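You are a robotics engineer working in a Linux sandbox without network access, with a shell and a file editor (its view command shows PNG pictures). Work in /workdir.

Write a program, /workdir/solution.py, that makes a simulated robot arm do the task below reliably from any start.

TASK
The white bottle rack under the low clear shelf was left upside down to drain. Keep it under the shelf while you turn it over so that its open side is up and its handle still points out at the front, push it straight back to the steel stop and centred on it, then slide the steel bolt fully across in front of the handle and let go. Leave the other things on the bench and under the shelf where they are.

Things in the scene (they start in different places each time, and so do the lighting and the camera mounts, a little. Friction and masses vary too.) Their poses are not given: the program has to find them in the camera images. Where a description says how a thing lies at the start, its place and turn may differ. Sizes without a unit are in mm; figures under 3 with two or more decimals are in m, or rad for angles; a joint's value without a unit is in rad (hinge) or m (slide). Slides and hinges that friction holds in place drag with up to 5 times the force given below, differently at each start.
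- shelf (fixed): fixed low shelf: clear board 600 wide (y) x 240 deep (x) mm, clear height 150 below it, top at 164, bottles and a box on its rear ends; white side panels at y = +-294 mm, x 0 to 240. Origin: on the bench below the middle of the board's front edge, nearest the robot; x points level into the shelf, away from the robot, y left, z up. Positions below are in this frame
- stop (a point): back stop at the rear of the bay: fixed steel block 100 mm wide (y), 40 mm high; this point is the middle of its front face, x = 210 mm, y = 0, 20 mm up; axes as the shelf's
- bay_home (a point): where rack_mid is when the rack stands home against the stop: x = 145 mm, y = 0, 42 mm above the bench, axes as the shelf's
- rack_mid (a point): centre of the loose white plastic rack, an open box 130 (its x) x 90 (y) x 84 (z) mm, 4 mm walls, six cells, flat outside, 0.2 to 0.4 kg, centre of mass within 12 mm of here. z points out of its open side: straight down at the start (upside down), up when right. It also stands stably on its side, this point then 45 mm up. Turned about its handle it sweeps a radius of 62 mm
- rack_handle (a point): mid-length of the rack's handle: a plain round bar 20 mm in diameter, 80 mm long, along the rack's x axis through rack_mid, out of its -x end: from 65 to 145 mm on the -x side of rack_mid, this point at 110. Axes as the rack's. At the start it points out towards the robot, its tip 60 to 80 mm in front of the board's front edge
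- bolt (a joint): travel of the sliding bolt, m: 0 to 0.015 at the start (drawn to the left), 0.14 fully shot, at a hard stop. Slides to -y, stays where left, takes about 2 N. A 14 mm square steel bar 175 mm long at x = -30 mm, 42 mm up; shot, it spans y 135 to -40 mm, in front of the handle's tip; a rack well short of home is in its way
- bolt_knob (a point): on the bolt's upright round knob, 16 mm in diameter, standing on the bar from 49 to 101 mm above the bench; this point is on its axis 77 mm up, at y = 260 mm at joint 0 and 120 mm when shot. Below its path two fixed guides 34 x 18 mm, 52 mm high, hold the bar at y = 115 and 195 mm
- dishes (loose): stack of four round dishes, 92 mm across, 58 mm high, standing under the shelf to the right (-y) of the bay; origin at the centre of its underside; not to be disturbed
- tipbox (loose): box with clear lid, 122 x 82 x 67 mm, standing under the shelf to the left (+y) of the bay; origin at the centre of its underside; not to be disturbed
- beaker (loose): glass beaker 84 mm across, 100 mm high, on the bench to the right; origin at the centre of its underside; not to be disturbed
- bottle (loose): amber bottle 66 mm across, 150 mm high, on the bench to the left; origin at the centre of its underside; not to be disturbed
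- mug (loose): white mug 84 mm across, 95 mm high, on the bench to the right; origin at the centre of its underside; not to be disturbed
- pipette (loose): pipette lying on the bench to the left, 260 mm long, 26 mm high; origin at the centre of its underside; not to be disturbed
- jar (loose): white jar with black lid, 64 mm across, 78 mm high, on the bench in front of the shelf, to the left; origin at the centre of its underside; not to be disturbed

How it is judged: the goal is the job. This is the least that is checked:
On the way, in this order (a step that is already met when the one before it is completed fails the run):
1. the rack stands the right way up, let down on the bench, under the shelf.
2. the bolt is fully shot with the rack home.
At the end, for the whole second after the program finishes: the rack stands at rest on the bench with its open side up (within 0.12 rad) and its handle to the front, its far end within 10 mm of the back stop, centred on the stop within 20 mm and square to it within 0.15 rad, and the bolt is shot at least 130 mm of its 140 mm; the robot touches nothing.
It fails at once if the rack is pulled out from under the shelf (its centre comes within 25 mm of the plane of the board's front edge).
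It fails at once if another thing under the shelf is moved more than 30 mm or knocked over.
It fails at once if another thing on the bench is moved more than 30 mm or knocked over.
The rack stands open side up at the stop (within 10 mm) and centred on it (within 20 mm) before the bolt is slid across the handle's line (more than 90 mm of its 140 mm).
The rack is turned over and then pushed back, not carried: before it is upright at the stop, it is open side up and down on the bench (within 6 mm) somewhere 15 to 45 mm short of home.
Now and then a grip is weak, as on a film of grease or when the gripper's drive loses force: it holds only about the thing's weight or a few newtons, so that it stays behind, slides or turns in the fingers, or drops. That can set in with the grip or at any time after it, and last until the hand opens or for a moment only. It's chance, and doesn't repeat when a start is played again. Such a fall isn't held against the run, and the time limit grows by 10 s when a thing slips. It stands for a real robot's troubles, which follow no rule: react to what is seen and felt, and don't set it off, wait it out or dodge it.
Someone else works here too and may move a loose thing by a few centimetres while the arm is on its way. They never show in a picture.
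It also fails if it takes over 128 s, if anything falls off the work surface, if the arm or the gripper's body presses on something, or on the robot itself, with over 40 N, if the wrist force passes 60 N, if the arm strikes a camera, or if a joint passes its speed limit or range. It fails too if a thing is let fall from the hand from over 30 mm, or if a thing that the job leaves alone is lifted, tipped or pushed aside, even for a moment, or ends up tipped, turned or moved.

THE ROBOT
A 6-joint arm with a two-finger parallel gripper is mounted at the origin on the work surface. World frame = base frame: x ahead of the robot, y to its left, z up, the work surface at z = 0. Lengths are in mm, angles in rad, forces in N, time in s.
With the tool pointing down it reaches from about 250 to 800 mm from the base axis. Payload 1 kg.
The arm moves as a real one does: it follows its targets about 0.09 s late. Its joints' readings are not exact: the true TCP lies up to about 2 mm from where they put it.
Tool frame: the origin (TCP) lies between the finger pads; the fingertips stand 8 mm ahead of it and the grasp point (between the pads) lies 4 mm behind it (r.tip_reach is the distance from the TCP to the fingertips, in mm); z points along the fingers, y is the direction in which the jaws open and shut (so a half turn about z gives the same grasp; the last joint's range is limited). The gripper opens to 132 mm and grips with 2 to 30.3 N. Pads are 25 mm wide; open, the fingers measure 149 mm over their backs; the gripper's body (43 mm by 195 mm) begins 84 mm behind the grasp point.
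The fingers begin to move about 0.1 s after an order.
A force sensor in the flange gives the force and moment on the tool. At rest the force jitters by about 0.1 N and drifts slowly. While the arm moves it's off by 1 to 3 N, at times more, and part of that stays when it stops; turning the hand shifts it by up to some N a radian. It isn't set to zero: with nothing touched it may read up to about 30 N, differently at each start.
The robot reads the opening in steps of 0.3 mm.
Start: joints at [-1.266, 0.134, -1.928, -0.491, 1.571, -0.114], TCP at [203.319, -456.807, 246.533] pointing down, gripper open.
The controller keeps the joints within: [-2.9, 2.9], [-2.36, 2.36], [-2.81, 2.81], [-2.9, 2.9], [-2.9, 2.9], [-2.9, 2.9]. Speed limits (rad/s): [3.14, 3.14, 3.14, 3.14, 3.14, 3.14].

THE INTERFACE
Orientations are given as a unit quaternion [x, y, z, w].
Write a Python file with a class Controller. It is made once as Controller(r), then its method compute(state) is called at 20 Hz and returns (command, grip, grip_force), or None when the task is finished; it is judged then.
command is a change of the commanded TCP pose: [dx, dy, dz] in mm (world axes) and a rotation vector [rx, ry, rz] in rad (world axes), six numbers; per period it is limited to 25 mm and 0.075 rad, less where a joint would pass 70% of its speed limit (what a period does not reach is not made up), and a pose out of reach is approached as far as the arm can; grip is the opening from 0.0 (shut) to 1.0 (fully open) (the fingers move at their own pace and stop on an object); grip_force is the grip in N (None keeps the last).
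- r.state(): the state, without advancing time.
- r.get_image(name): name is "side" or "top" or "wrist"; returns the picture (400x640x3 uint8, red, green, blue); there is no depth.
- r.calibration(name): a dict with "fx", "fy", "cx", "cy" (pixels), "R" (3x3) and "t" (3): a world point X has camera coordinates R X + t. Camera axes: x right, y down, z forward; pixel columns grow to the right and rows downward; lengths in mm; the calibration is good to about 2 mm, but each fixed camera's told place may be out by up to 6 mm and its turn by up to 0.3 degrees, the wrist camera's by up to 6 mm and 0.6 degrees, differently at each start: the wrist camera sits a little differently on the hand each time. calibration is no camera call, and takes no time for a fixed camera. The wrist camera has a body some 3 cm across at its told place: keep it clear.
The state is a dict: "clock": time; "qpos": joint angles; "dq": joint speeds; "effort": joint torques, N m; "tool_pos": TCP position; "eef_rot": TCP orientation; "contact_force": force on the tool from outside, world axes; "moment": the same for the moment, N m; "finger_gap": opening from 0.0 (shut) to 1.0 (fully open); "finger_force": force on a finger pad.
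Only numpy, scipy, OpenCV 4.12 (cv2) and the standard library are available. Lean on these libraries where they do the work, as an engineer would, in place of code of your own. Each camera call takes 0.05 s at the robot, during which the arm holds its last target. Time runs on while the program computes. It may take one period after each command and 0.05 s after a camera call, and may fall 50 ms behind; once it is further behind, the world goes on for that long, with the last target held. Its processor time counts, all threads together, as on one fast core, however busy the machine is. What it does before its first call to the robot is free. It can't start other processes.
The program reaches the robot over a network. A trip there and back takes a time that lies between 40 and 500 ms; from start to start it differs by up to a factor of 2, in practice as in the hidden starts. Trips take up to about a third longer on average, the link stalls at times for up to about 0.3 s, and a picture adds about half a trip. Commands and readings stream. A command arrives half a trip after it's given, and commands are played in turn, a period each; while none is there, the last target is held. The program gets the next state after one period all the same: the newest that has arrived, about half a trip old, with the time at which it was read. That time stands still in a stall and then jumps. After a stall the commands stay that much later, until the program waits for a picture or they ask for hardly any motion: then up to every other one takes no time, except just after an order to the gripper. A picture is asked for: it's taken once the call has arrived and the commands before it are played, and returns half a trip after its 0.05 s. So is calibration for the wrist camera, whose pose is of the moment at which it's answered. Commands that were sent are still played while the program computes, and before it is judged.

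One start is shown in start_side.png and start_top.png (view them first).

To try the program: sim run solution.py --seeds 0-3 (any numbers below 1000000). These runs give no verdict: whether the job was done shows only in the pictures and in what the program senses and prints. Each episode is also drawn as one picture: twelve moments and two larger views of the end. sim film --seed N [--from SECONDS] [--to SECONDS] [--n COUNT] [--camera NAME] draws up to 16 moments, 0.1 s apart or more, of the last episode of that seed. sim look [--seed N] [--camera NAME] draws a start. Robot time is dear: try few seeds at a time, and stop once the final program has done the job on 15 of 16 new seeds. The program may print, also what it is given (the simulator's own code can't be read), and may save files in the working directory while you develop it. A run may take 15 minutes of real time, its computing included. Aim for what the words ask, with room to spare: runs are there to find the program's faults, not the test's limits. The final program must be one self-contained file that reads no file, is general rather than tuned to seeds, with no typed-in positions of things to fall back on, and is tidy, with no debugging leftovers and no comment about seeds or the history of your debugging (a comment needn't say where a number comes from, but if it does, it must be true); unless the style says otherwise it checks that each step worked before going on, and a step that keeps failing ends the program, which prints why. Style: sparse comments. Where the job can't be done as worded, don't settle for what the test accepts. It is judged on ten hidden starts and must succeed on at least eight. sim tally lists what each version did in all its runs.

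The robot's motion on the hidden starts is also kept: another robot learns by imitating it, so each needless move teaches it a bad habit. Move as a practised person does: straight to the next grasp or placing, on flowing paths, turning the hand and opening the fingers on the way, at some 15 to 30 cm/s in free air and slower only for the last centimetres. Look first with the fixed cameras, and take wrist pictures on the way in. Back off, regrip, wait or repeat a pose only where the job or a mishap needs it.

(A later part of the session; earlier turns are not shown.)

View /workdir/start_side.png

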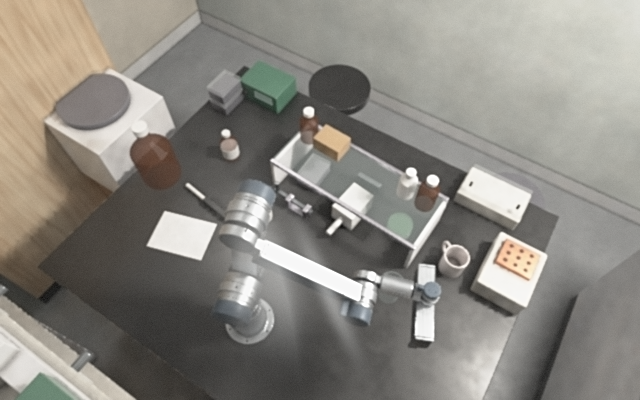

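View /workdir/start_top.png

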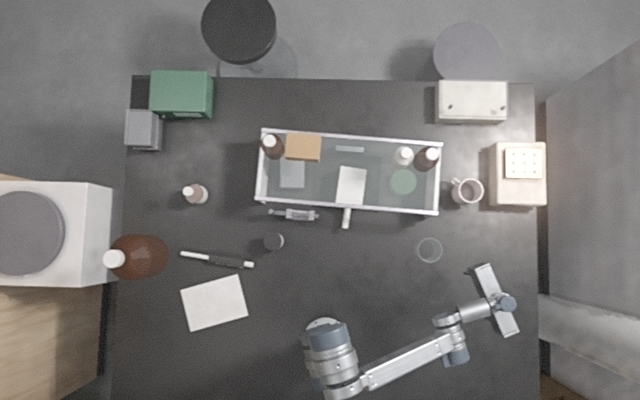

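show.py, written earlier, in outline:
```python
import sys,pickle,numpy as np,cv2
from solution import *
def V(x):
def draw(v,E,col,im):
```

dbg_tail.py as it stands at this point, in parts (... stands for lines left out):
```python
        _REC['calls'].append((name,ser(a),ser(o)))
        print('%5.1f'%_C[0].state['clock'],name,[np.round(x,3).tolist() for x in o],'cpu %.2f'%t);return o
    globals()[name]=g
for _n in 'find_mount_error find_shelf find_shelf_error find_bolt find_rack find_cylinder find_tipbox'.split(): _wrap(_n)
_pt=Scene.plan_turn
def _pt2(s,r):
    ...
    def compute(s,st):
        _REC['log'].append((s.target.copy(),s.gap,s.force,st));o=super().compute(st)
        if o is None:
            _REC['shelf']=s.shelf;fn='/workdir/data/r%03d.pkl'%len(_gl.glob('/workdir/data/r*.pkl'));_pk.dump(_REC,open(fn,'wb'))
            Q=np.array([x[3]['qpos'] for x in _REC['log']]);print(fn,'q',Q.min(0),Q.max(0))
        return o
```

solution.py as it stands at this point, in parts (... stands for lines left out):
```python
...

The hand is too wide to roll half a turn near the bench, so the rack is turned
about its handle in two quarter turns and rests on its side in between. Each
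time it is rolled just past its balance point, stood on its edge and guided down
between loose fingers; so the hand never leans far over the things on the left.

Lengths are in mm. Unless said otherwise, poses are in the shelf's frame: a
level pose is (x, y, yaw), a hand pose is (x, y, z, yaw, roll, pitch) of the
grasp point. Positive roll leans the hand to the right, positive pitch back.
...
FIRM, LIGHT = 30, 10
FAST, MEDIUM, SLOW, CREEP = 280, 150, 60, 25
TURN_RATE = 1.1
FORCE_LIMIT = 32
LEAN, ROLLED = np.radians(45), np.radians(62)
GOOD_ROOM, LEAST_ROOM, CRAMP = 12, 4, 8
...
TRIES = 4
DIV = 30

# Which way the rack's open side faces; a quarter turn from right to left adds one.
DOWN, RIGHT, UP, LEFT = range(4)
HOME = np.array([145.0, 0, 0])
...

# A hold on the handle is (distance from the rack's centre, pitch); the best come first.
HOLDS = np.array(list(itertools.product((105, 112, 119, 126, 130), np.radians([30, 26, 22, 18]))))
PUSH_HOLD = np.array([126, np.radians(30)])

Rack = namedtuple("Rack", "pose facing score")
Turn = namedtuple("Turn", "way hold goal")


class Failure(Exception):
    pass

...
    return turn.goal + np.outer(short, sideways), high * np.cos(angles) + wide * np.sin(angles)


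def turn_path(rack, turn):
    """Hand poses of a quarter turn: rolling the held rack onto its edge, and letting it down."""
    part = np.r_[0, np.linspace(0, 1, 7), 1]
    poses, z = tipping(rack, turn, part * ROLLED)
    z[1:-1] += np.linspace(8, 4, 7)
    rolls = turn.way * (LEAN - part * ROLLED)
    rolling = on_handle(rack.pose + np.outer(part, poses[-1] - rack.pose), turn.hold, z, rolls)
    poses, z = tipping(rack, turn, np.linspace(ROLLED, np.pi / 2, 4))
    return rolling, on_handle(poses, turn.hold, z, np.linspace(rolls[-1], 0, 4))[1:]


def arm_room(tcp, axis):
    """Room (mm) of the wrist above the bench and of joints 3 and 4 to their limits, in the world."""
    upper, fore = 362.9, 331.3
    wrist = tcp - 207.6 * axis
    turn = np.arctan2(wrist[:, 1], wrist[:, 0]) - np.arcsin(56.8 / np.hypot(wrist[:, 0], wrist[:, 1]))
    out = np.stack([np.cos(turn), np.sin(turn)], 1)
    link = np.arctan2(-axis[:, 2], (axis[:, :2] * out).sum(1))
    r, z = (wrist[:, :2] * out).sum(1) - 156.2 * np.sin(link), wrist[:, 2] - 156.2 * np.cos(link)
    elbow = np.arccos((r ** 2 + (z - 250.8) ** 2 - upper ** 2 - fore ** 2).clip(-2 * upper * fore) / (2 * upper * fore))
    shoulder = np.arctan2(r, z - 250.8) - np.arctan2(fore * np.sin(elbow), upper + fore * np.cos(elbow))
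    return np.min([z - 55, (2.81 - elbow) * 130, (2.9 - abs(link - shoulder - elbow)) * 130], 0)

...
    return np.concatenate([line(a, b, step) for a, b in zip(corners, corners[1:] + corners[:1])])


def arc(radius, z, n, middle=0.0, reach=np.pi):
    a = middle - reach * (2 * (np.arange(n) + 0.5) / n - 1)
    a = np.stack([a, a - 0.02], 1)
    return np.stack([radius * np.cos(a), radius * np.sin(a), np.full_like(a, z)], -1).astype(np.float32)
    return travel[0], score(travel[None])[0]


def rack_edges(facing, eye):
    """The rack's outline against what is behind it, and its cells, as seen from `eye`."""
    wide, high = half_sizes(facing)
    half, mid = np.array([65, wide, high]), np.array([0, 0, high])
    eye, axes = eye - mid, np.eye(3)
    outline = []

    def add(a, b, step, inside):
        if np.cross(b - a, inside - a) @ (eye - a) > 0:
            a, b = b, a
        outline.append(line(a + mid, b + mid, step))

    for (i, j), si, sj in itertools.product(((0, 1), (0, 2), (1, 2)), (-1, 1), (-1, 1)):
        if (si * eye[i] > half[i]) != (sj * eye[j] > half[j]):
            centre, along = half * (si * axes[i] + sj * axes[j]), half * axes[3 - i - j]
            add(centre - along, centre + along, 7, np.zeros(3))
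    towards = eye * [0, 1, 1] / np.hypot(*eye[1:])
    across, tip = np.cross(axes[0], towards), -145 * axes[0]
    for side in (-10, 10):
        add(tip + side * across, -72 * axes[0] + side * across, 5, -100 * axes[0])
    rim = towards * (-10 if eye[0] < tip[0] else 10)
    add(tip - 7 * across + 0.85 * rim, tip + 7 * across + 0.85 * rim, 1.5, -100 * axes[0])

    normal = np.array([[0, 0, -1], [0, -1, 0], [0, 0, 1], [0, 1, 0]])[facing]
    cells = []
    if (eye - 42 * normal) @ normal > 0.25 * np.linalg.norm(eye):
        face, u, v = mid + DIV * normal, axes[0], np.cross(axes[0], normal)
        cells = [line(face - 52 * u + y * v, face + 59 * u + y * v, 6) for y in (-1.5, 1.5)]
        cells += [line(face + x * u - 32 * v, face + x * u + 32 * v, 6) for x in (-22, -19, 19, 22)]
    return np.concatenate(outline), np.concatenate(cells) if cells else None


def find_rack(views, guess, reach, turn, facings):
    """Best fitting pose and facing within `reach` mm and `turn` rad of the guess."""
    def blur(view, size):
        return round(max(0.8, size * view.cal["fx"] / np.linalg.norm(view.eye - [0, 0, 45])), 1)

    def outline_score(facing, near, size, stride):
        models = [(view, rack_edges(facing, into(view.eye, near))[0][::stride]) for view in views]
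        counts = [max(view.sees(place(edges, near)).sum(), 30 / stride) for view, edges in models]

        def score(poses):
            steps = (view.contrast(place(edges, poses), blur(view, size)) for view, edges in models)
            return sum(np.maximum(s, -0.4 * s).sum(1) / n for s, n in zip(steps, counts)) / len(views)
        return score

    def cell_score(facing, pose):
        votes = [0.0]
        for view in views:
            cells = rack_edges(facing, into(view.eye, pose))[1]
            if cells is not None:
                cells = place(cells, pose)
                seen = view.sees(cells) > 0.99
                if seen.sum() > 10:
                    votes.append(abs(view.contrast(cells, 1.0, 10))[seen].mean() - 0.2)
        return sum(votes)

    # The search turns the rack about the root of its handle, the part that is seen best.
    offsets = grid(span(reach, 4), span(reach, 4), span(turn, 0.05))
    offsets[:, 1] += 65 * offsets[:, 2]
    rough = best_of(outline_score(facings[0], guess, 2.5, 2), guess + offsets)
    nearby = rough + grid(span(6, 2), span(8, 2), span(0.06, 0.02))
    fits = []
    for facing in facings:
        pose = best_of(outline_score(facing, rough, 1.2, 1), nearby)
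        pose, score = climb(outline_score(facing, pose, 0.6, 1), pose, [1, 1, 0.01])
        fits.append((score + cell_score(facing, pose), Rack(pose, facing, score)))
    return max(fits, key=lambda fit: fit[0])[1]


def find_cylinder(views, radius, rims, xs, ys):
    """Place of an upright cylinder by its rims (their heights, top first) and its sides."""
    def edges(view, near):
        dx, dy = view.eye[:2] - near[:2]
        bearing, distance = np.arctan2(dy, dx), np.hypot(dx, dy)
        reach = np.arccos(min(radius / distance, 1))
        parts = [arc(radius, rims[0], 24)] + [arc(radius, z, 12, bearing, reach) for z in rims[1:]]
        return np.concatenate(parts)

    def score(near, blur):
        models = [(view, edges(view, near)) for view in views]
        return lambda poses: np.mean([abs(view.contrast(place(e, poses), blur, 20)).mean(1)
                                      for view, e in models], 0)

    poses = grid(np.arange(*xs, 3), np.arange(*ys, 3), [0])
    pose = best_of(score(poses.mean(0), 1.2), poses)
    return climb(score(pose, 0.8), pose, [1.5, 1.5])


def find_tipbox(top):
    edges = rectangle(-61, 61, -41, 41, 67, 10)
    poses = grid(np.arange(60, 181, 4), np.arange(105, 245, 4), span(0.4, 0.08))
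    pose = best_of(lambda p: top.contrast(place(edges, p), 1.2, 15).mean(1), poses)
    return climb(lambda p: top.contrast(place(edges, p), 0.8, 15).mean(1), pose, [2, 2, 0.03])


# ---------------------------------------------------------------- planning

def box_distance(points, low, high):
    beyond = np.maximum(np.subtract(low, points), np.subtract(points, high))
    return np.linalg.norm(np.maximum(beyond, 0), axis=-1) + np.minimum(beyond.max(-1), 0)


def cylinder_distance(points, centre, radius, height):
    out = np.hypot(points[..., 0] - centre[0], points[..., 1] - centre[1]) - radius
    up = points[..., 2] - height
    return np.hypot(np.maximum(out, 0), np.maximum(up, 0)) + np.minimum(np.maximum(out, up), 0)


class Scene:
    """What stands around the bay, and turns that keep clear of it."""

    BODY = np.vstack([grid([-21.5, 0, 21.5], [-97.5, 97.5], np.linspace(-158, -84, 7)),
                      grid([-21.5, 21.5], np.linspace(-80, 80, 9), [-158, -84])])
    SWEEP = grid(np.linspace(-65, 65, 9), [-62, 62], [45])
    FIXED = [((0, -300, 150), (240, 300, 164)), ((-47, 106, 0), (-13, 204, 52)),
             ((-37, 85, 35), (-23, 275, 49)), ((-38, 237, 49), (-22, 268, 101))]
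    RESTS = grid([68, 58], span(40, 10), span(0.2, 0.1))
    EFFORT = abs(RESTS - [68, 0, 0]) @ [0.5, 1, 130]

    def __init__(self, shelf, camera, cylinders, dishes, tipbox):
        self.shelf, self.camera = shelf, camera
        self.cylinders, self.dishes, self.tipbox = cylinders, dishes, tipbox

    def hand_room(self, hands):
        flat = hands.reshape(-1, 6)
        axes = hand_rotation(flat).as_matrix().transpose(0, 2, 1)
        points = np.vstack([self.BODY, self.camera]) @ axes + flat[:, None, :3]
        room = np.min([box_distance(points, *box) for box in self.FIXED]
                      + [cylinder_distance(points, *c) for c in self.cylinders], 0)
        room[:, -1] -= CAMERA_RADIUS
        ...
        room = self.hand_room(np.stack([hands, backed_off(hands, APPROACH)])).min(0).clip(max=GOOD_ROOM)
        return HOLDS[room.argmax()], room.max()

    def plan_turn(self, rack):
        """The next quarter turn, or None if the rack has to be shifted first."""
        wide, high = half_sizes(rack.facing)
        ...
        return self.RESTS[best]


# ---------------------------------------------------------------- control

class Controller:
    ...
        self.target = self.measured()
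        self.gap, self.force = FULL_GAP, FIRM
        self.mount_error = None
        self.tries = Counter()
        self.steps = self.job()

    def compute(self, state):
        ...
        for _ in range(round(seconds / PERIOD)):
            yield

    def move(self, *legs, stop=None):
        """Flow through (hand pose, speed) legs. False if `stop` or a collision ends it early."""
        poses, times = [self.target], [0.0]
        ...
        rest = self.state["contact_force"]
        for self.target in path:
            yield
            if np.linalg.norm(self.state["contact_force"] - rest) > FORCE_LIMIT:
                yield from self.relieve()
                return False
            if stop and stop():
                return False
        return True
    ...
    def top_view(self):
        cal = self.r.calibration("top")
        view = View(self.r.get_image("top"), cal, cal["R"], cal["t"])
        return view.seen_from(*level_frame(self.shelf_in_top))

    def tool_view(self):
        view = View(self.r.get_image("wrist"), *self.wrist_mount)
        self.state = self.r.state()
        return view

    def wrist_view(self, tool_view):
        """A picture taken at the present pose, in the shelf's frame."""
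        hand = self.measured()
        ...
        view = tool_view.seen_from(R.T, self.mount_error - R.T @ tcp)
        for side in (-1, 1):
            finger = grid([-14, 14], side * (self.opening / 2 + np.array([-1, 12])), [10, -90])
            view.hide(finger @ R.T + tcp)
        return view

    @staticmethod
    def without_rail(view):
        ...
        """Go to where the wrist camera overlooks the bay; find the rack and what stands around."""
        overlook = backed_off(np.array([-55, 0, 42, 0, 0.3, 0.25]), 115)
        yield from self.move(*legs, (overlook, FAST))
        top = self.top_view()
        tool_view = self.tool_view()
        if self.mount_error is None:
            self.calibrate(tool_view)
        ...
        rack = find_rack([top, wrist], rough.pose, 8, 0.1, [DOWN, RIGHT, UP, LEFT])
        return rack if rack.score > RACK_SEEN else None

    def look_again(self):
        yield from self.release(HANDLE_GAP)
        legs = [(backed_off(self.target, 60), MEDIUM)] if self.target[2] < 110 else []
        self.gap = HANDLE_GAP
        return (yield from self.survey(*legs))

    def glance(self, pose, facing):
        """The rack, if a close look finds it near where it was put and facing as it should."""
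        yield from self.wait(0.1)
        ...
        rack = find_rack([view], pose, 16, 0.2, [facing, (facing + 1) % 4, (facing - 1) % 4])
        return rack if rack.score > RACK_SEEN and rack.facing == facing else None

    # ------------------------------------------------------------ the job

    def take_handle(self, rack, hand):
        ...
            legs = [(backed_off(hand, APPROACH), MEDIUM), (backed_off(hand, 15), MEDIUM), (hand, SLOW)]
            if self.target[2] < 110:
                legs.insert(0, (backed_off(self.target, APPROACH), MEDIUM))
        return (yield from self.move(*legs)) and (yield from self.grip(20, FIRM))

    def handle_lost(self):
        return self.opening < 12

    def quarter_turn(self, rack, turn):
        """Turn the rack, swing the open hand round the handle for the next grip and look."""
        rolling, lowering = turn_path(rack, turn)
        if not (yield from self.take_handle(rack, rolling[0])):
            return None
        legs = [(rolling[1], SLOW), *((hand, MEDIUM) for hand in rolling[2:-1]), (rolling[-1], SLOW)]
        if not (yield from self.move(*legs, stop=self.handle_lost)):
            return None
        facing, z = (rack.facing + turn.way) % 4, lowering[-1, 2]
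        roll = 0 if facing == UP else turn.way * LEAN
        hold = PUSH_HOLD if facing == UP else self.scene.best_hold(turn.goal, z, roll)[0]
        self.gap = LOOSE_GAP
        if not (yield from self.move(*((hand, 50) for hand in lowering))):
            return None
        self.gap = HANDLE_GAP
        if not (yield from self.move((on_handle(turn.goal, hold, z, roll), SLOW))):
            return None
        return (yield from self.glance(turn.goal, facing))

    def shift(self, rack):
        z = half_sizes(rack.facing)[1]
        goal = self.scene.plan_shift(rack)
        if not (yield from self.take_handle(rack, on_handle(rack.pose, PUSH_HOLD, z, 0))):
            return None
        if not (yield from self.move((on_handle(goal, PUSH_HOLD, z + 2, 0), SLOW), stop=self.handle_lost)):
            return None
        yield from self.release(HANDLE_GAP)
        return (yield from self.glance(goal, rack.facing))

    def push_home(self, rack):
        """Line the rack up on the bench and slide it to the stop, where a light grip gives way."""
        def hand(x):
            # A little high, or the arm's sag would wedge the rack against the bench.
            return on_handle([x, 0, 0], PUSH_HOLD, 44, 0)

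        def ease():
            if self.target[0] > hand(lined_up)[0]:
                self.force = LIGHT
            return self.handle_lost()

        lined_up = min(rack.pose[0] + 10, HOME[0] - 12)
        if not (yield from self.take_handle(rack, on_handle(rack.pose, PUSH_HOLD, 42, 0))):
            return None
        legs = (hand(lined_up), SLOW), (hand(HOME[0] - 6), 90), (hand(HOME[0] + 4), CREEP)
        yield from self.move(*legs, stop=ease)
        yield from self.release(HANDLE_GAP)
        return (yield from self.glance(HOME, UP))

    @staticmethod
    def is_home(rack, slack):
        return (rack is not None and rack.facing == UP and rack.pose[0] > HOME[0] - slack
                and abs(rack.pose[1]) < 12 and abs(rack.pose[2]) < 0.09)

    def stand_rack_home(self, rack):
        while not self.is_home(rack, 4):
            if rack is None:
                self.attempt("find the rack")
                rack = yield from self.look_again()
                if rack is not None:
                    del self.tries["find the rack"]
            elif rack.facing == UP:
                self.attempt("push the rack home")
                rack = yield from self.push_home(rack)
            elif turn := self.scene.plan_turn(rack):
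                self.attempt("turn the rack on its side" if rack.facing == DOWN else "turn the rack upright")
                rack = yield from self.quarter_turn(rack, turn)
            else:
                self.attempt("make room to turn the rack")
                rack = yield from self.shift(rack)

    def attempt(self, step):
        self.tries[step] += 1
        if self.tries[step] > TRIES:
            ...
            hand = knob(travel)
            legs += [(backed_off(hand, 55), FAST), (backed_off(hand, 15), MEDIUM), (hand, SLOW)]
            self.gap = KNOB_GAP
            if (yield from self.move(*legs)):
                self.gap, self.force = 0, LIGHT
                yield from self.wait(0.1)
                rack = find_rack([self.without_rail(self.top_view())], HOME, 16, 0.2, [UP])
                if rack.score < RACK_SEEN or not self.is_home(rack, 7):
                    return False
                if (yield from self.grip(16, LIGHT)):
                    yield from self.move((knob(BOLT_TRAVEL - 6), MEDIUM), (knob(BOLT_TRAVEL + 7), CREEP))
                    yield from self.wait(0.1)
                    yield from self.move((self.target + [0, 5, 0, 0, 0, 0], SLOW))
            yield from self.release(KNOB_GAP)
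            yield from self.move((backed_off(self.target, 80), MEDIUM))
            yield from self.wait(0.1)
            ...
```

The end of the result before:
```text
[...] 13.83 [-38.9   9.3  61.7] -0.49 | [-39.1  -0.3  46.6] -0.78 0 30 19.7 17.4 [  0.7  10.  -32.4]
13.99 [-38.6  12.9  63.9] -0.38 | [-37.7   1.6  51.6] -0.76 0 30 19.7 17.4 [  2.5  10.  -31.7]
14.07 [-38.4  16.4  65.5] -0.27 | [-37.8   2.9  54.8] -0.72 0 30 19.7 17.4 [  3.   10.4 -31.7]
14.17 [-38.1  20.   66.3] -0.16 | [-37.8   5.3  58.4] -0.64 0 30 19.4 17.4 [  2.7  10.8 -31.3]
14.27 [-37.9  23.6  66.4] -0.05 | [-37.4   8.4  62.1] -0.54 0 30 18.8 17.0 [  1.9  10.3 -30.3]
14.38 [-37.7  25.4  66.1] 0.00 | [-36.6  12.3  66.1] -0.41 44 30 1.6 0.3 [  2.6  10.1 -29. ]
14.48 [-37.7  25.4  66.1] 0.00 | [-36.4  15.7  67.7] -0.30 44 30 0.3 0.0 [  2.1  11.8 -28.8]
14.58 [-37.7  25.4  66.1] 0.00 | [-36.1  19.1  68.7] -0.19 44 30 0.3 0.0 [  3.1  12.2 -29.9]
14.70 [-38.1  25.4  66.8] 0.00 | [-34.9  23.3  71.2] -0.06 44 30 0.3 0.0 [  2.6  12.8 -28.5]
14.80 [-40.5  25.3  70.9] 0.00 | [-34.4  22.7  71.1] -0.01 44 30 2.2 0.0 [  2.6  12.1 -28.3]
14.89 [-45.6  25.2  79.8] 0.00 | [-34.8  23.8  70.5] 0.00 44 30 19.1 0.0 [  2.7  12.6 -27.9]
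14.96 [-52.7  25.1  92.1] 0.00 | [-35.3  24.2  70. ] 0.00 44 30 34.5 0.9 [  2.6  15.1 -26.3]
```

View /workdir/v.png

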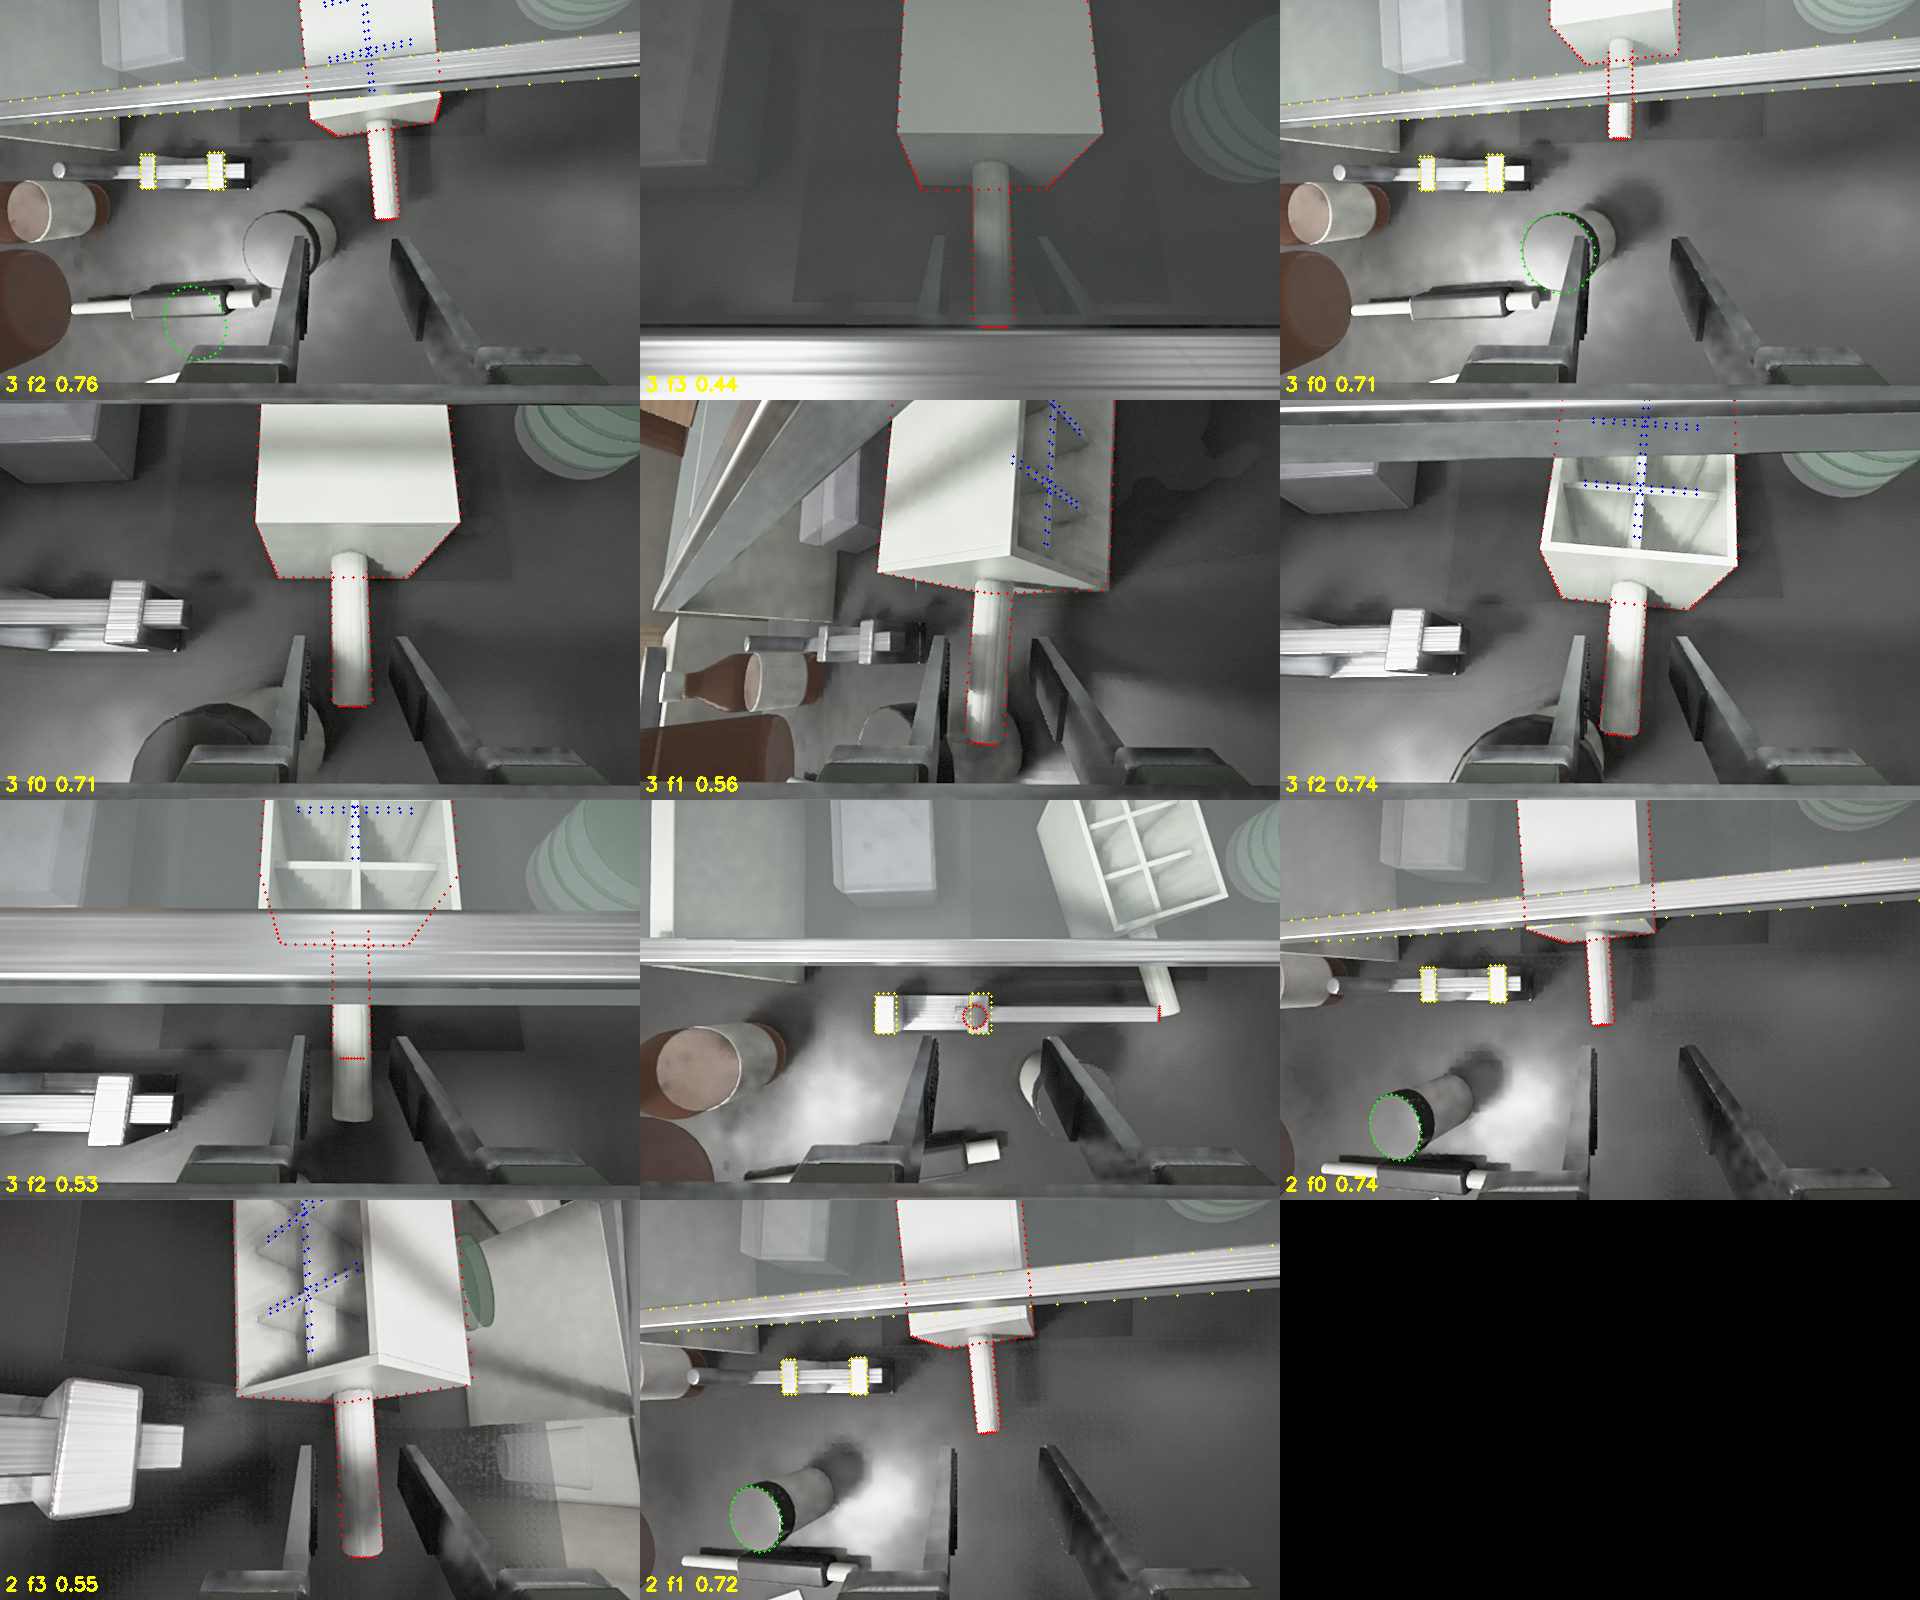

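```bash
cd /workdir; cp solution.py v2.py; cat > ed.py <<'E'
s=open('solution.py').read()
def sub(a,b):
    global s
    assert s.count(a)==1,(s.count(a),a);s=s.replace(a,b)
def between(a,b,new):
    global s
    i=s.index(a);j=s.index(b,i) if b else len(s);s=s[:i]+new+s[j:]
def save(): open('solution.py','w').write(s)
E
python3 - <<'E'
from ed import *
sub('''Each
time it is rolled just past its balance point, stood on its edge and guided down
between loose fingers; so the hand never leans far over the things on the left.
''','''Where
there is no room for the hand to lean over at the end of a turn, the rack is
rolled just past its balance point and guided down between loose fingers.
''')
between("FORCE_LIMIT =","# Which way",'''FORCE_LIMIT, TOUCH_LIMIT = 32, 15
LEAN, FULL_ROLL, SHORT_ROLL = np.radians([45, 90, 62])
APPROACH = 42
GOOD_ROOM, LEAST_ROOM, CRAMP_COST = 12, 4, 8
CAMERA_RADIUS = 20
TRIES = 4

''')
sub('''PUSH_HOLD = np.array([126, np.radians(30)])
''','''PUSH_HOLDS = np.array(list(itertools.product((126, 120), np.radians([30, 27]))))
''')
sub('"way hold goal"','"way hold goal roll"')
sub('''class Failure(''','''Push = namedtuple("Push", "hold path")


class Failure(''')
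sub('roll")\n\n\nPush','roll")\nPush')
between("def turn_path(","def arm_room",'''def turn_path(rack, turn):
    """Hand poses that roll the held rack just off the bench, and those that then guide it down."""
    part = np.r_[0, np.linspace(0, 1, 9), 1]
    poses, z = tipping(rack, turn, part * turn.roll)
    z[1:-1] += np.linspace(9, 5, 9)
    rolls = turn.way * (LEAN - part * turn.roll)
    rolling = on_handle(rack.pose + np.outer(part, poses[-1] - rack.pose), turn.hold, z, rolls)
    if turn.roll == FULL_ROLL:
        return rolling, rolling[:0]
    poses, z = tipping(rack, turn, np.linspace(turn.roll, FULL_ROLL, 4))
    return rolling, on_handle(poses, turn.hold, z, np.linspace(rolls[-1], 0, 4))[1:]


''')
sub('''    elbow = np.arccos((r ** 2 + (z - 250.8) ** 2 - upper ** 2 - fore ** 2).clip(-2 * upper * fore) / (2 * upper * fore))
''','''    elbow = np.arccos(np.clip((r ** 2 + (z - 250.8) ** 2 - upper ** 2 - fore ** 2) / (2 * upper * fore), -1, 1))
''')
between("def rack_edges(","def find_tipbox",'''def rack_edges(facing, eye):
    """The rack's outline, creases and cell walls as seen from `eye`; bright sides on the right."""
    wide, high = half_sizes(facing)
    half, mid = np.array([65, wide, high]), np.array([0, 0, high])
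    eye, axes = eye - mid, np.eye(3)

    def edge(a, b, step, inside):
        if np.cross(b - a, inside - a) @ (eye - a) > 0:
            a, b = b, a
        return line(a + mid, b + mid, step)

    outline, creases, cells = [], [], []
    for (i, j), si, sj in itertools.product(((0, 1), (0, 2), (1, 2)), (-1, 1), (-1, 1)):
        faces = int(si * eye[i] > half[i]) + int(sj * eye[j] > half[j])
        if faces:
            centre, along = half * (si * axes[i] + sj * axes[j]), half * axes[3 - i - j]
            (outline if faces == 1 else creases).append(edge(centre - along, centre + along, 7, 0))
    towards = eye * [0, 1, 1] / np.hypot(*eye[1:])
    across, tip, shaft = np.cross(axes[0], towards), -145 * axes[0], -72 * axes[0]
    outline += [edge(tip + side * across, shaft + side * across, 5, shaft) for side in (-10, 10)]
    rim = tip + towards * (-8.5 if eye[0] < tip[0] else 8.5)
    outline.append(edge(rim - 7 * across, rim + 7 * across, 1.5, shaft))

    normal = np.array([[0, 0, -1], [0, -1, 0], [0, 0, 1], [0, 1, 0]])[facing]
    if (eye - 42 * normal) @ normal > 0.25 * np.linalg.norm(eye):
        u, v = axes[0], np.cross(axes[0], normal)
        thick = max(1.8, np.linalg.norm(eye) / 450)
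        walls = [(4 * u, 54 * u, v), (-20.3 * u, 32 * v, u), (20.3 * u, 32 * v, u)]
        for (centre, along, side), sign in itertools.product(walls, (-1, 1)):
            centre = centre + 30 * normal
            beside = centre + sign * thick * side
            cells.append(edge(beside - along, beside + along, 6, centre))
    return [np.concatenate(part) if part else None for part in (outline, creases, cells)]


def rack_evidence(view, facing, near, size):
    """Function that rates poses close to `near` by the rack's outline, creases and cells."""
    parts = rack_edges(facing, into(view.eye, near))
    counts = [None if edges is None else max(view.sees(place(edges, near)).sum(), least)
              for edges, least in zip(parts, (40, 15, 25))]
    blur = round(max(0.8, size * view.cal["fx"] / np.linalg.norm(view.eye - [0, 0, 45])), 1)

    def rate(poses, part):
        if parts[part] is None:
            return np.zeros(len(poses))
        step = view.contrast(place(parts[part], poses), blur, (30, 15, 10)[part])
        return (np.maximum(step, -0.4 * step), abs(step), step)[part].sum(1) / counts[part]

    return rate, parts[2] is not None


def find_rack(views, guess, reach, turn, odds):
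    """Best pose within `reach` mm and `turn` rad of the guess; `odds` maps facings to handicaps."""
    def score(facing, near, size, weights):
        rates = [rack_evidence(view, facing, near, size)[0] for view in views]
        return lambda poses: sum(weight * rate(poses, part) for rate in rates
                                 for part, weight in enumerate(weights) if weight) / len(views)

    # The search turns the rack about the root of its handle, the part that is seen best.
    offsets = grid(span(reach, 4), span(reach, 4), span(turn, 0.06))
    offsets[:, 1] += 65 * offsets[:, 2]
    rough = best_of(score(next(iter(odds)), guess, 2.5, [1]), guess + offsets)
    nearby = rough + grid(span(6, 2), span(8, 2), span(0.06, 0.02))
    fits = []
    for facing, handicap in odds.items():
        pose = best_of(score(facing, rough, 1.2, [1, 0.2]), nearby)
        pose, _ = climb(score(facing, pose, 0.6, [1, 0.2, 0.3]), pose, [1, 1, 0.01])
        evidence = [rack_evidence(view, facing, pose, 0.6) for view in views]
        outline, creases = (np.mean([rate(pose[None], part) for rate, _ in evidence]) for part in (0, 1))
        cells = [rate(pose[None], 2)[0] - 0.15 for rate, in_view in evidence if in_view]
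        fits.append((outline + 0.2 * creases + sum(cells) - handicap, Rack(pose, facing, outline)))
    return max(fits, key=lambda fit: fit[0])[1]


def find_disc(view, radius, z, xs, ys):
    rim = arc(radius, z, 32)

    def score(blur):
        return lambda poses: abs(view.contrast(place(rim, poses), blur, 20)).mean(1)

    start = best_of(score(1.2), grid(np.arange(*xs, 3), np.arange(*ys, 3), [0]))
    return climb(score(0.8), start, [1.5, 1.5])


def find_jar(wrist):
    """Place of the jar, chiefly by the dark band that the side of its lid makes."""
    def score(blur):
        def rate(poses):
            dx, dy = (wrist.eye[:2] - poses[:, :2]).T
            turned = np.c_[poses[:, :2], np.arctan2(dy, dx)]
            total = 0
            for edges, sign in (arc(32, 78, 24), 0), (arc(32, 78, 14, 1.1), 1), (arc(32, 63, 14, 1.1), -1), \\
                    (arc(31, 0, 12, 1.1), 0):
                edges = place(edges, turned)
                step = wrist.contrast(edges, blur, 20)
                seen = np.maximum(wrist.sees(edges).mean(1), 0.7)
                total += (sign * step if sign else abs(step)).mean(1) / seen
            return total / 4
        return rate

    start = best_of(score(2), grid(np.arange(-220, -70, 3), np.arange(-20, 340, 3), [0]))
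    return climb(score(1), start, [1.5, 1.5])


''')
sub("def arc(radius, z, n, middle=0.0, reach=np.pi):\n    a = middle - reach","def arc(radius, z, n, reach=np.pi):\n    a = -reach")
between("class Scene:","    def hand_room",'''class Scene:
    """What stands around the bay, and moves that keep clear of it."""

    BODY = np.vstack([grid([-21.5, 0, 21.5], [-97.5, 97.5], np.linspace(-158, -84, 7)),
                      grid([-21.5, 21.5], np.linspace(-80, 80, 9), [-158, -84])])
    FINGERS = np.vstack([grid([-13, 13], [-32, 32], np.linspace(-72, 12, 7)), grid([-18, 18], [-54, 54], [-72])])
    SWEEP = grid(np.linspace(-65, 65, 9), [-62, 62], [45])
    FIXED = [((0, -300, 150), (240, 300, 164)), ((-47, 106, 0), (-13, 204, 52)),
             ((-37, 85, 35), (-23, 275, 49)), ((-38, 237, 49), (-22, 268, 101))]
    RESTS = grid([68, 58, 78], span(50, 10), span(0.2, 0.1))
    EFFORT = abs(RESTS - [68, 0, 0]) @ [0.5, 1, 130]

    def __init__(self, shelf, camera, jar, beaker, dishes, tipbox):
        self.shelf, self.camera, self.dishes, self.tipbox = shelf, camera, dishes, tipbox
        self.cylinders = [c for c in ((jar, 34, 78), (beaker, 44, 100)) if c[0] is not None]
        # Leaning right over to the left is only for a jar that is known to be well out of the way.
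        self.jar = jar

''')
between("        points = np.vstack([self.BODY","        room = np.min([box",'''        points = np.vstack([self.BODY, self.FINGERS, self.camera]) @ axes + flat[:, None, :3]
''')
between("    def plan_turn(","# ---------------------------------------------------------------- control",'''    def may_lean(self, hand):
        """Leaning far to the left takes a jar that is seen to be well out of the way."""
        if hand[4] > -LEAN / 2:
            return True
        body = hand_rotation(hand).apply(self.BODY) + hand[:3]
        return self.jar is not None and cylinder_distance(body, self.jar, 32, 78).min() > 25

    def turn_room(self, rack, turn):
        path = np.vstack(turn_path(rack, turn))
        if not (self.may_lean(path[0]) and self.may_lean(path[-1])):
            return -np.inf
        widest = tipping(rack, turn, np.array([turn.roll]))[0][0]
        room = min(self.hand_room(path).min(), self.rack_room(np.array([widest, turn.goal])).min())
        if room < LEAST_ROOM:
            return room
        if rack.facing == DOWN:
            return min(room, self.best_hold(turn.goal, 45, turn.way * LEAN)[1])
        return min(room, self.plan_push(turn.goal)[1])

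    def plan_turn(self, rack):
        """The next quarter turn, or None if the rack has to be shifted first."""
        best, least = None, np.inf
        for way in {DOWN: (1, -1), RIGHT: (1,), LEFT: (-1,)}[rack.facing]:
            hold, start_room = self.best_hold(rack.pose, half_sizes(rack.facing)[1], way * LEAN)
            if start_room < LEAST_ROOM:
                continue
            options = [(effort + extra + (60 if way < 0 else 0), Turn(way, hold, goal, roll))
                       for effort, goal in zip(self.EFFORT, self.RESTS)
                       for extra, roll in ((0, FULL_ROLL), (25, SHORT_ROLL))]
            for effort, turn in sorted(options, key=lambda option: option[0]):
                if effort + CRAMP_COST * (GOOD_ROOM - start_room) >= least:
                    break
                room = min(start_room, self.turn_room(rack, turn))
                cost = effort + CRAMP_COST * (GOOD_ROOM - room)
                if room >= LEAST_ROOM and cost < least:
                    best, least = turn, cost
        return best

    def plan_shift(self, rack):
        """A place from which the rack can be turned."""
        lean = -LEAN if rack.facing == LEFT else LEAN
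        room = [min(self.best_hold(pose, 42, lean)[1], self.rack_room(pose),
                    self.hand_room(on_handle(pose, PUSH_HOLDS[0], 42, 0))) for pose in self.RESTS]
        best = np.argmin(self.EFFORT - CRAMP_COST * np.array(room))
        if room[best] < LEAST_ROOM:
            raise Failure("there is no room to turn the rack")
        return self.RESTS[best]

    def plan_push(self, pose):
        """Hand poses that take the handle, line the rack up and slide it home, and their room."""
        best, most = None, -np.inf
        for run_in, hold in itertools.product((10, 25, 40), PUSH_HOLDS):
            lined_up = [min(pose[0] + run_in, HOME[0] - 12), 0, 0]
            # The push runs a little high, or the arm's sag would wedge the rack against the bench.
            path = on_handle([pose, lined_up, HOME - [6, 0, 0], HOME + [4, 0, 0]], hold, [42, 44, 44, 44], 0)
            room = min(self.hand_room(np.vstack([np.linspace(*path[:2], 4), path[2:]])).min(), GOOD_ROOM)
            if room > most:
                best, most = path, room
            if most == GOOD_ROOM:
                break
        return best, most


''')
sub('Push = namedtuple("Push", "hold path")\n','')
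sub('''        # Leaning right over to the left is only for a jar that is known to be well out of the way.
''','')
sub("def move(self, *legs, stop=None):","def move(self, *legs, stop=None, limit=FORCE_LIMIT):")
sub("- rest) > FORCE_LIMIT:","- rest) > limit:")
sub('''        return view.seen_from(*level_frame(self.shelf_in_top))
''','''        return view.seen_from(*level_frame(self.shelf_in_top))

    def bay_from_top(self):
        """A picture from the top camera, less what the shelf's rail and the hand cover."""
        view = self.without_rail(self.top_view())
        view.hide(hand_rotation(self.target).apply(Scene.BODY * [1.8, 1.2, 1.1]) + self.target[:3])
        return view
''')
sub('''            view.hide(finger @ R.T + tcp)
''','''            view.hide(finger @ R.T + tcp)
        view.hide(grid([-22, 22], np.array([-1, 1]) * (self.opening / 2 + 35), [-74, -90]) @ R.T + tcp)
''')
between("        top = self.top_view()\n        tool_view","    def look_again",'''        top = self.bay_from_top()
        tool_view = self.tool_view()
        if self.mount_error is None:
            self.calibrate(tool_view)
        wrist = self.without_rail(self.wrist_view(tool_view))
        green = View(top.image, top.cal, top.R, top.t, mix=(-2, 4, -2))
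        jar, jar_score = find_jar(wrist)
        beaker, beaker_score = find_disc(top, 42, 100, (-230, -50), (-350, -140))
        self.scene = Scene(self.shelf, tool_view.eye + [0, 0, GRASP_DEPTH],
                           jar if jar_score > 0.35 else None, beaker if beaker_score > 0.35 else None,
                           find_disc(green, 46, 58, (45, 200), (-245, -105))[0], find_tipbox(top)[0])
        rough = self.search_bay(top, {self.likely[0]: 0})
        rack = find_rack([top, wrist], rough.pose, 8, 0.12, self.odds())
        return rack if rack.score > 0.5 else None

    def odds(self):
        """The facings that the rack may have; those that the last move does not explain are handicapped."""
        others = {facing: 0.2 for facing in range(4) if facing not in self.likely and self.tries}
        return dict.fromkeys(self.likely, 0) | others

    @staticmethod
    def search_bay(top, odds):
        return find_rack([top], np.array([100.0, 0, 0]), 68, 0.6, odds)

    def check_from_top(self):
        """The rack, if the top camera clearly shows it open side up."""
        rack = self.search_bay(self.bay_from_top(), {UP: 0, DOWN: 0})
        return rack if rack.score > 0.55 and rack.facing == UP else None

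''')
between("    def glance(","    # ------------------------------------------------------------ the job",'''    def glance(self, pose):
        """The rack, if a close look finds it near where it was put and facing as it should."""
        yield from self.wait(0.1)
        view = self.without_rail(self.wrist_view(self.tool_view()))
        rack = find_rack([view], pose, 20, 0.24, self.odds())
        close = (abs(rack.pose - pose) < [15, 25, 0.22]).all()
        return rack if close and rack.score > 0.42 and rack.facing in self.likely else None

''')
sub("return (yield from self.move(*legs)) and (yield from self.grip(20, FIRM))","return (yield from self.move(*legs, limit=TOUCH_LIMIT)) and (yield from self.grip(20, FIRM))")
between("    def quarter_turn(","    def attempt",'''    def quarter_turn(self, rack, turn):
        """Turn the rack, swing the open hand round the handle for the next grip and look."""
        rolling, lowering = turn_path(rack, turn)
        if not (yield from self.take_handle(rack, rolling[0])):
            return None
        facing = (rack.facing + turn.way) % 4
        self.likely = facing, rack.facing
        legs = [(rolling[1], SLOW), *((hand, MEDIUM) for hand in rolling[2:-1]), (rolling[-1], CREEP)]
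        if not (yield from self.move(*legs, stop=self.handle_lost)):
            return None
        if len(lowering):
            self.gap = LOOSE_GAP
            if not (yield from self.move(*((hand, SLOW) for hand in lowering))):
                return None
        yield from self.release(HANDLE_GAP)
        if facing == UP:
            hand = self.scene.plan_push(turn.goal)[0][0]
        else:
            hand = on_handle(turn.goal, self.scene.best_hold(turn.goal, 45, turn.way * LEAN)[0], 45, turn.way * LEAN)
        if not (yield from self.move((hand, SLOW), limit=TOUCH_LIMIT + 5)):
            return None
        return (yield from self.glance(turn.goal))

    def shift(self, rack):
        goal = self.scene.plan_shift(rack)
        z = half_sizes(rack.facing)[1]
        start, end = on_handle([rack.pose, goal], PUSH_HOLDS[0], [z, z + 2], 0)
        if not ((yield from self.take_handle(rack, start)) and (yield from self.move((end, SLOW)))):
            return None
        yield from self.release(HANDLE_GAP)
        return (yield from self.glance(goal))

    def push_home(self, rack):
        """Line the rack up on the bench and slide it to the stop, where a light grip gives way."""
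        (start, lined_up, near, end), _ = self.scene.plan_push(rack.pose)

        def ease():
            if self.target[0] > lined_up[0]:
                self.force = LIGHT
            return self.handle_lost()

        if not ((yield from self.take_handle(rack, start))
                and (yield from self.move((lined_up, SLOW), (near, 90), (end, CREEP), stop=ease))):
            return None
        yield from self.release(HANDLE_GAP)
        return self.check_from_top()

    @staticmethod
    def is_home(rack, slack):
        return rack is not None and rack.facing == UP and (abs(rack.pose - HOME) < [slack, 12, 0.09]).all()

    def stand_rack_home(self, rack):
        while not self.is_home(rack, 5):
            if rack is None:
                self.attempt("find the rack")
                rack = yield from self.look_again()
                if rack is not None:
                    self.tries["find the rack"] = 0
                continue
            self.likely = (rack.facing,)
            if rack.facing == UP:
                self.attempt("push the rack home")
                rack = yield from self.push_home(rack)
            elif turn := self.scene.plan_turn(rack):
                self.attempt("turn the rack on its side" if rack.facing == DOWN else "turn the rack upright")
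                rack = yield from self.quarter_turn(rack, turn)
            else:
                self.attempt("make room to turn the rack")
                rack = yield from self.shift(rack)

''')
between("                rack = find_rack([self.without_rail(self.top_view())], HOME","                    return False",'''                if not self.is_home(self.check_from_top(), 7):
''')
sub('''                    yield from self.move((self.target + [0, 5, 0, 0, 0, 0], SLOW))
''','')
sub("if (yield from self.move(*legs)):\n                self.gap, self.force = 0","if (yield from self.move(*legs, limit=TOUCH_LIMIT)):\n                self.gap, self.force = 0")
sub("        self.tries = Counter()\n","        self.likely = (DOWN,)\n        self.tries = Counter()\n")
save()
E
sed -i 's/find_rack find_cylinder/find_rack find_jar find_disc/' dbg_tail.py
cat > t7.py <<'E'
from show import *
import time
np.set_printoptions(precision=2,suppress=True,linewidth=200)
for n in map(int,sys.argv[1:]):
  R=pickle.load(open('data/r%03d.pkl'%n,'rb'))
  for name,a,o in R['calls']:
    if name=='find_rack':
      vs=[V(x) for x in a[0]];out=[]
      if len(vs)==1 and vs[0].cal['fx']>400 and o[0][0]<100: continue
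      for f in range(4):
        t=time.time();r=find_rack(vs,np.array(o[0]),8,.06,{f:0});e=[rack_evidence(v,f,r.pose,.6) for v in vs]
        out.append('%.2f/%.2f/%s'%(r.score,np.mean([x(r.pose[None],1) for x,_ in e]),','.join('%.2f'%x(r.pose[None],2)[0] if i else '-' for x,i in e)))
        if f==o[1]:p=r.pose
      print(n,''.join('TW'[v.cal['fx']<400] for v in vs),o[1],p,*out,sep='\t')
      if len(vs)==2: print('   jar',find_jar(vs[1]))
E
python3 t7.py 0 1 2 3
```

```text
0	TW	0	[70.6  -3.55 -0.02]	0.75/0.39/-,-	0.62/0.32/-,-	0.75/0.40/0.05,0.02	0.62/0.32/-,-
   jar (array([-124.29,  160.37,    0.  ]), np.float64(0.6142274737358093))
0	W	1	[58.96  0.45  0.3 ]	0.38/0.56/-	0.54/0.77/0.38	0.37/0.57/0.00	0.55/0.75/-
0	W	2	[57.18 -1.66  0.22]	0.70/0.51/-	0.55/0.52/-	0.69/0.56/0.61	0.55/0.52/-
0	T	2	[144.85   1.32  -0.01]	0.67/0.54/-	0.59/0.73/-	0.65/0.53/0.78	0.59/0.73/-
1	TW	0	[78.74 25.2   0.06]	0.76/0.86/-,-	0.71/0.58/-,-	0.76/0.86/-0.06,0.00	0.71/0.58/-,-
   jar (array([-165.94,  214.55,    0.  ]), np.float64(0.6280471682548523))
1	W	1	[67.41 -1.74 -0.02]	0.49/0.57/-	0.59/0.70/0.54	0.49/0.57/0.02	0.61/0.66/-
1	W	2	[65.21  0.8   0.01]	0.73/0.55/-	0.51/0.61/-	0.72/0.58/0.61	0.51/0.61/-
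1	T	2	[144.21   3.41  -0.  ]	0.68/0.74/-	0.59/0.74/-	0.67/0.74/0.78	0.59/0.74/-
2	TW	0	[78.88 24.57  0.06]	0.74/0.84/-,-	0.70/0.54/-,-	0.74/0.83/-0.05,-0.02	0.70/0.54/-,-
   jar (array([-167.19,  214.39,    0.  ]), np.float64(0.6678756475448608))
2	W	3	[64.87  4.8   0.06]	0.52/0.47/-	0.55/0.67/-	0.52/0.46/0.03	0.52/0.55/0.31
2	TW	1	[67.06  8.64  0.1 ]	0.68/0.69/-,-	0.72/0.83/-,-	0.68/0.69/-0.07,0.02	0.72/0.83/-,-
   jar (array([-166.86,  214.96,    0.  ]), np.float64(0.6789982318878174))
3	TW	2	[ 74.15 -26.07   0.1 ]	0.76/0.75/-,-	0.65/0.64/-,-	0.76/0.75/0.01,-0.06	0.65/0.64/-,-
   jar (array([-96.09,  43.52,   0.  ]), np.float64(0.6540042757987976))
3	W	3	[141.99  -0.6    0.  ]	0.45/0.61/-	0.43/0.58/-	0.45/0.61/0.01	0.43/0.58/-
3	T	0	[147.14  -2.08   0.01]	0.73/0.74/-	0.71/0.70/-	0.73/0.74/0.00	0.71/0.70/-
3	TW	0	[143.51  -2.27  -0.01]	0.71/0.60/-,-	0.65/0.34/-,-	0.71/0.60/0.01,0.00	0.65/0.34/-,-
   jar (array([-96.41,  42.55,   0.  ]), np.float64(0.6642670035362244))
3	W	0	[68.79 -0.57  0.  ]	0.71/0.64/-	0.57/0.64/-	0.70/0.65/-0.04	0.57/0.64/-
3	W	1	[64.58 -9.   -0.11]	0.45/0.55/-	0.55/0.69/0.50	0.45/0.48/0.01	0.55/0.70/-
3	W	2	[ 64.64 -12.62  -0.12]	0.73/0.57/-	0.49/0.65/-	0.72/0.59/0.62	0.49/0.65/-
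3	W	2	[142.07  -1.56  -0.01]	0.45/0.45/-	0.45/0.52/-	0.44/0.47/0.33	0.45/0.52/-
3	T	2	[154.01  -3.18  -0.02]	0.53/0.65/-	0.49/0.59/-	0.52/0.63/0.64	0.49/0.59/-
```

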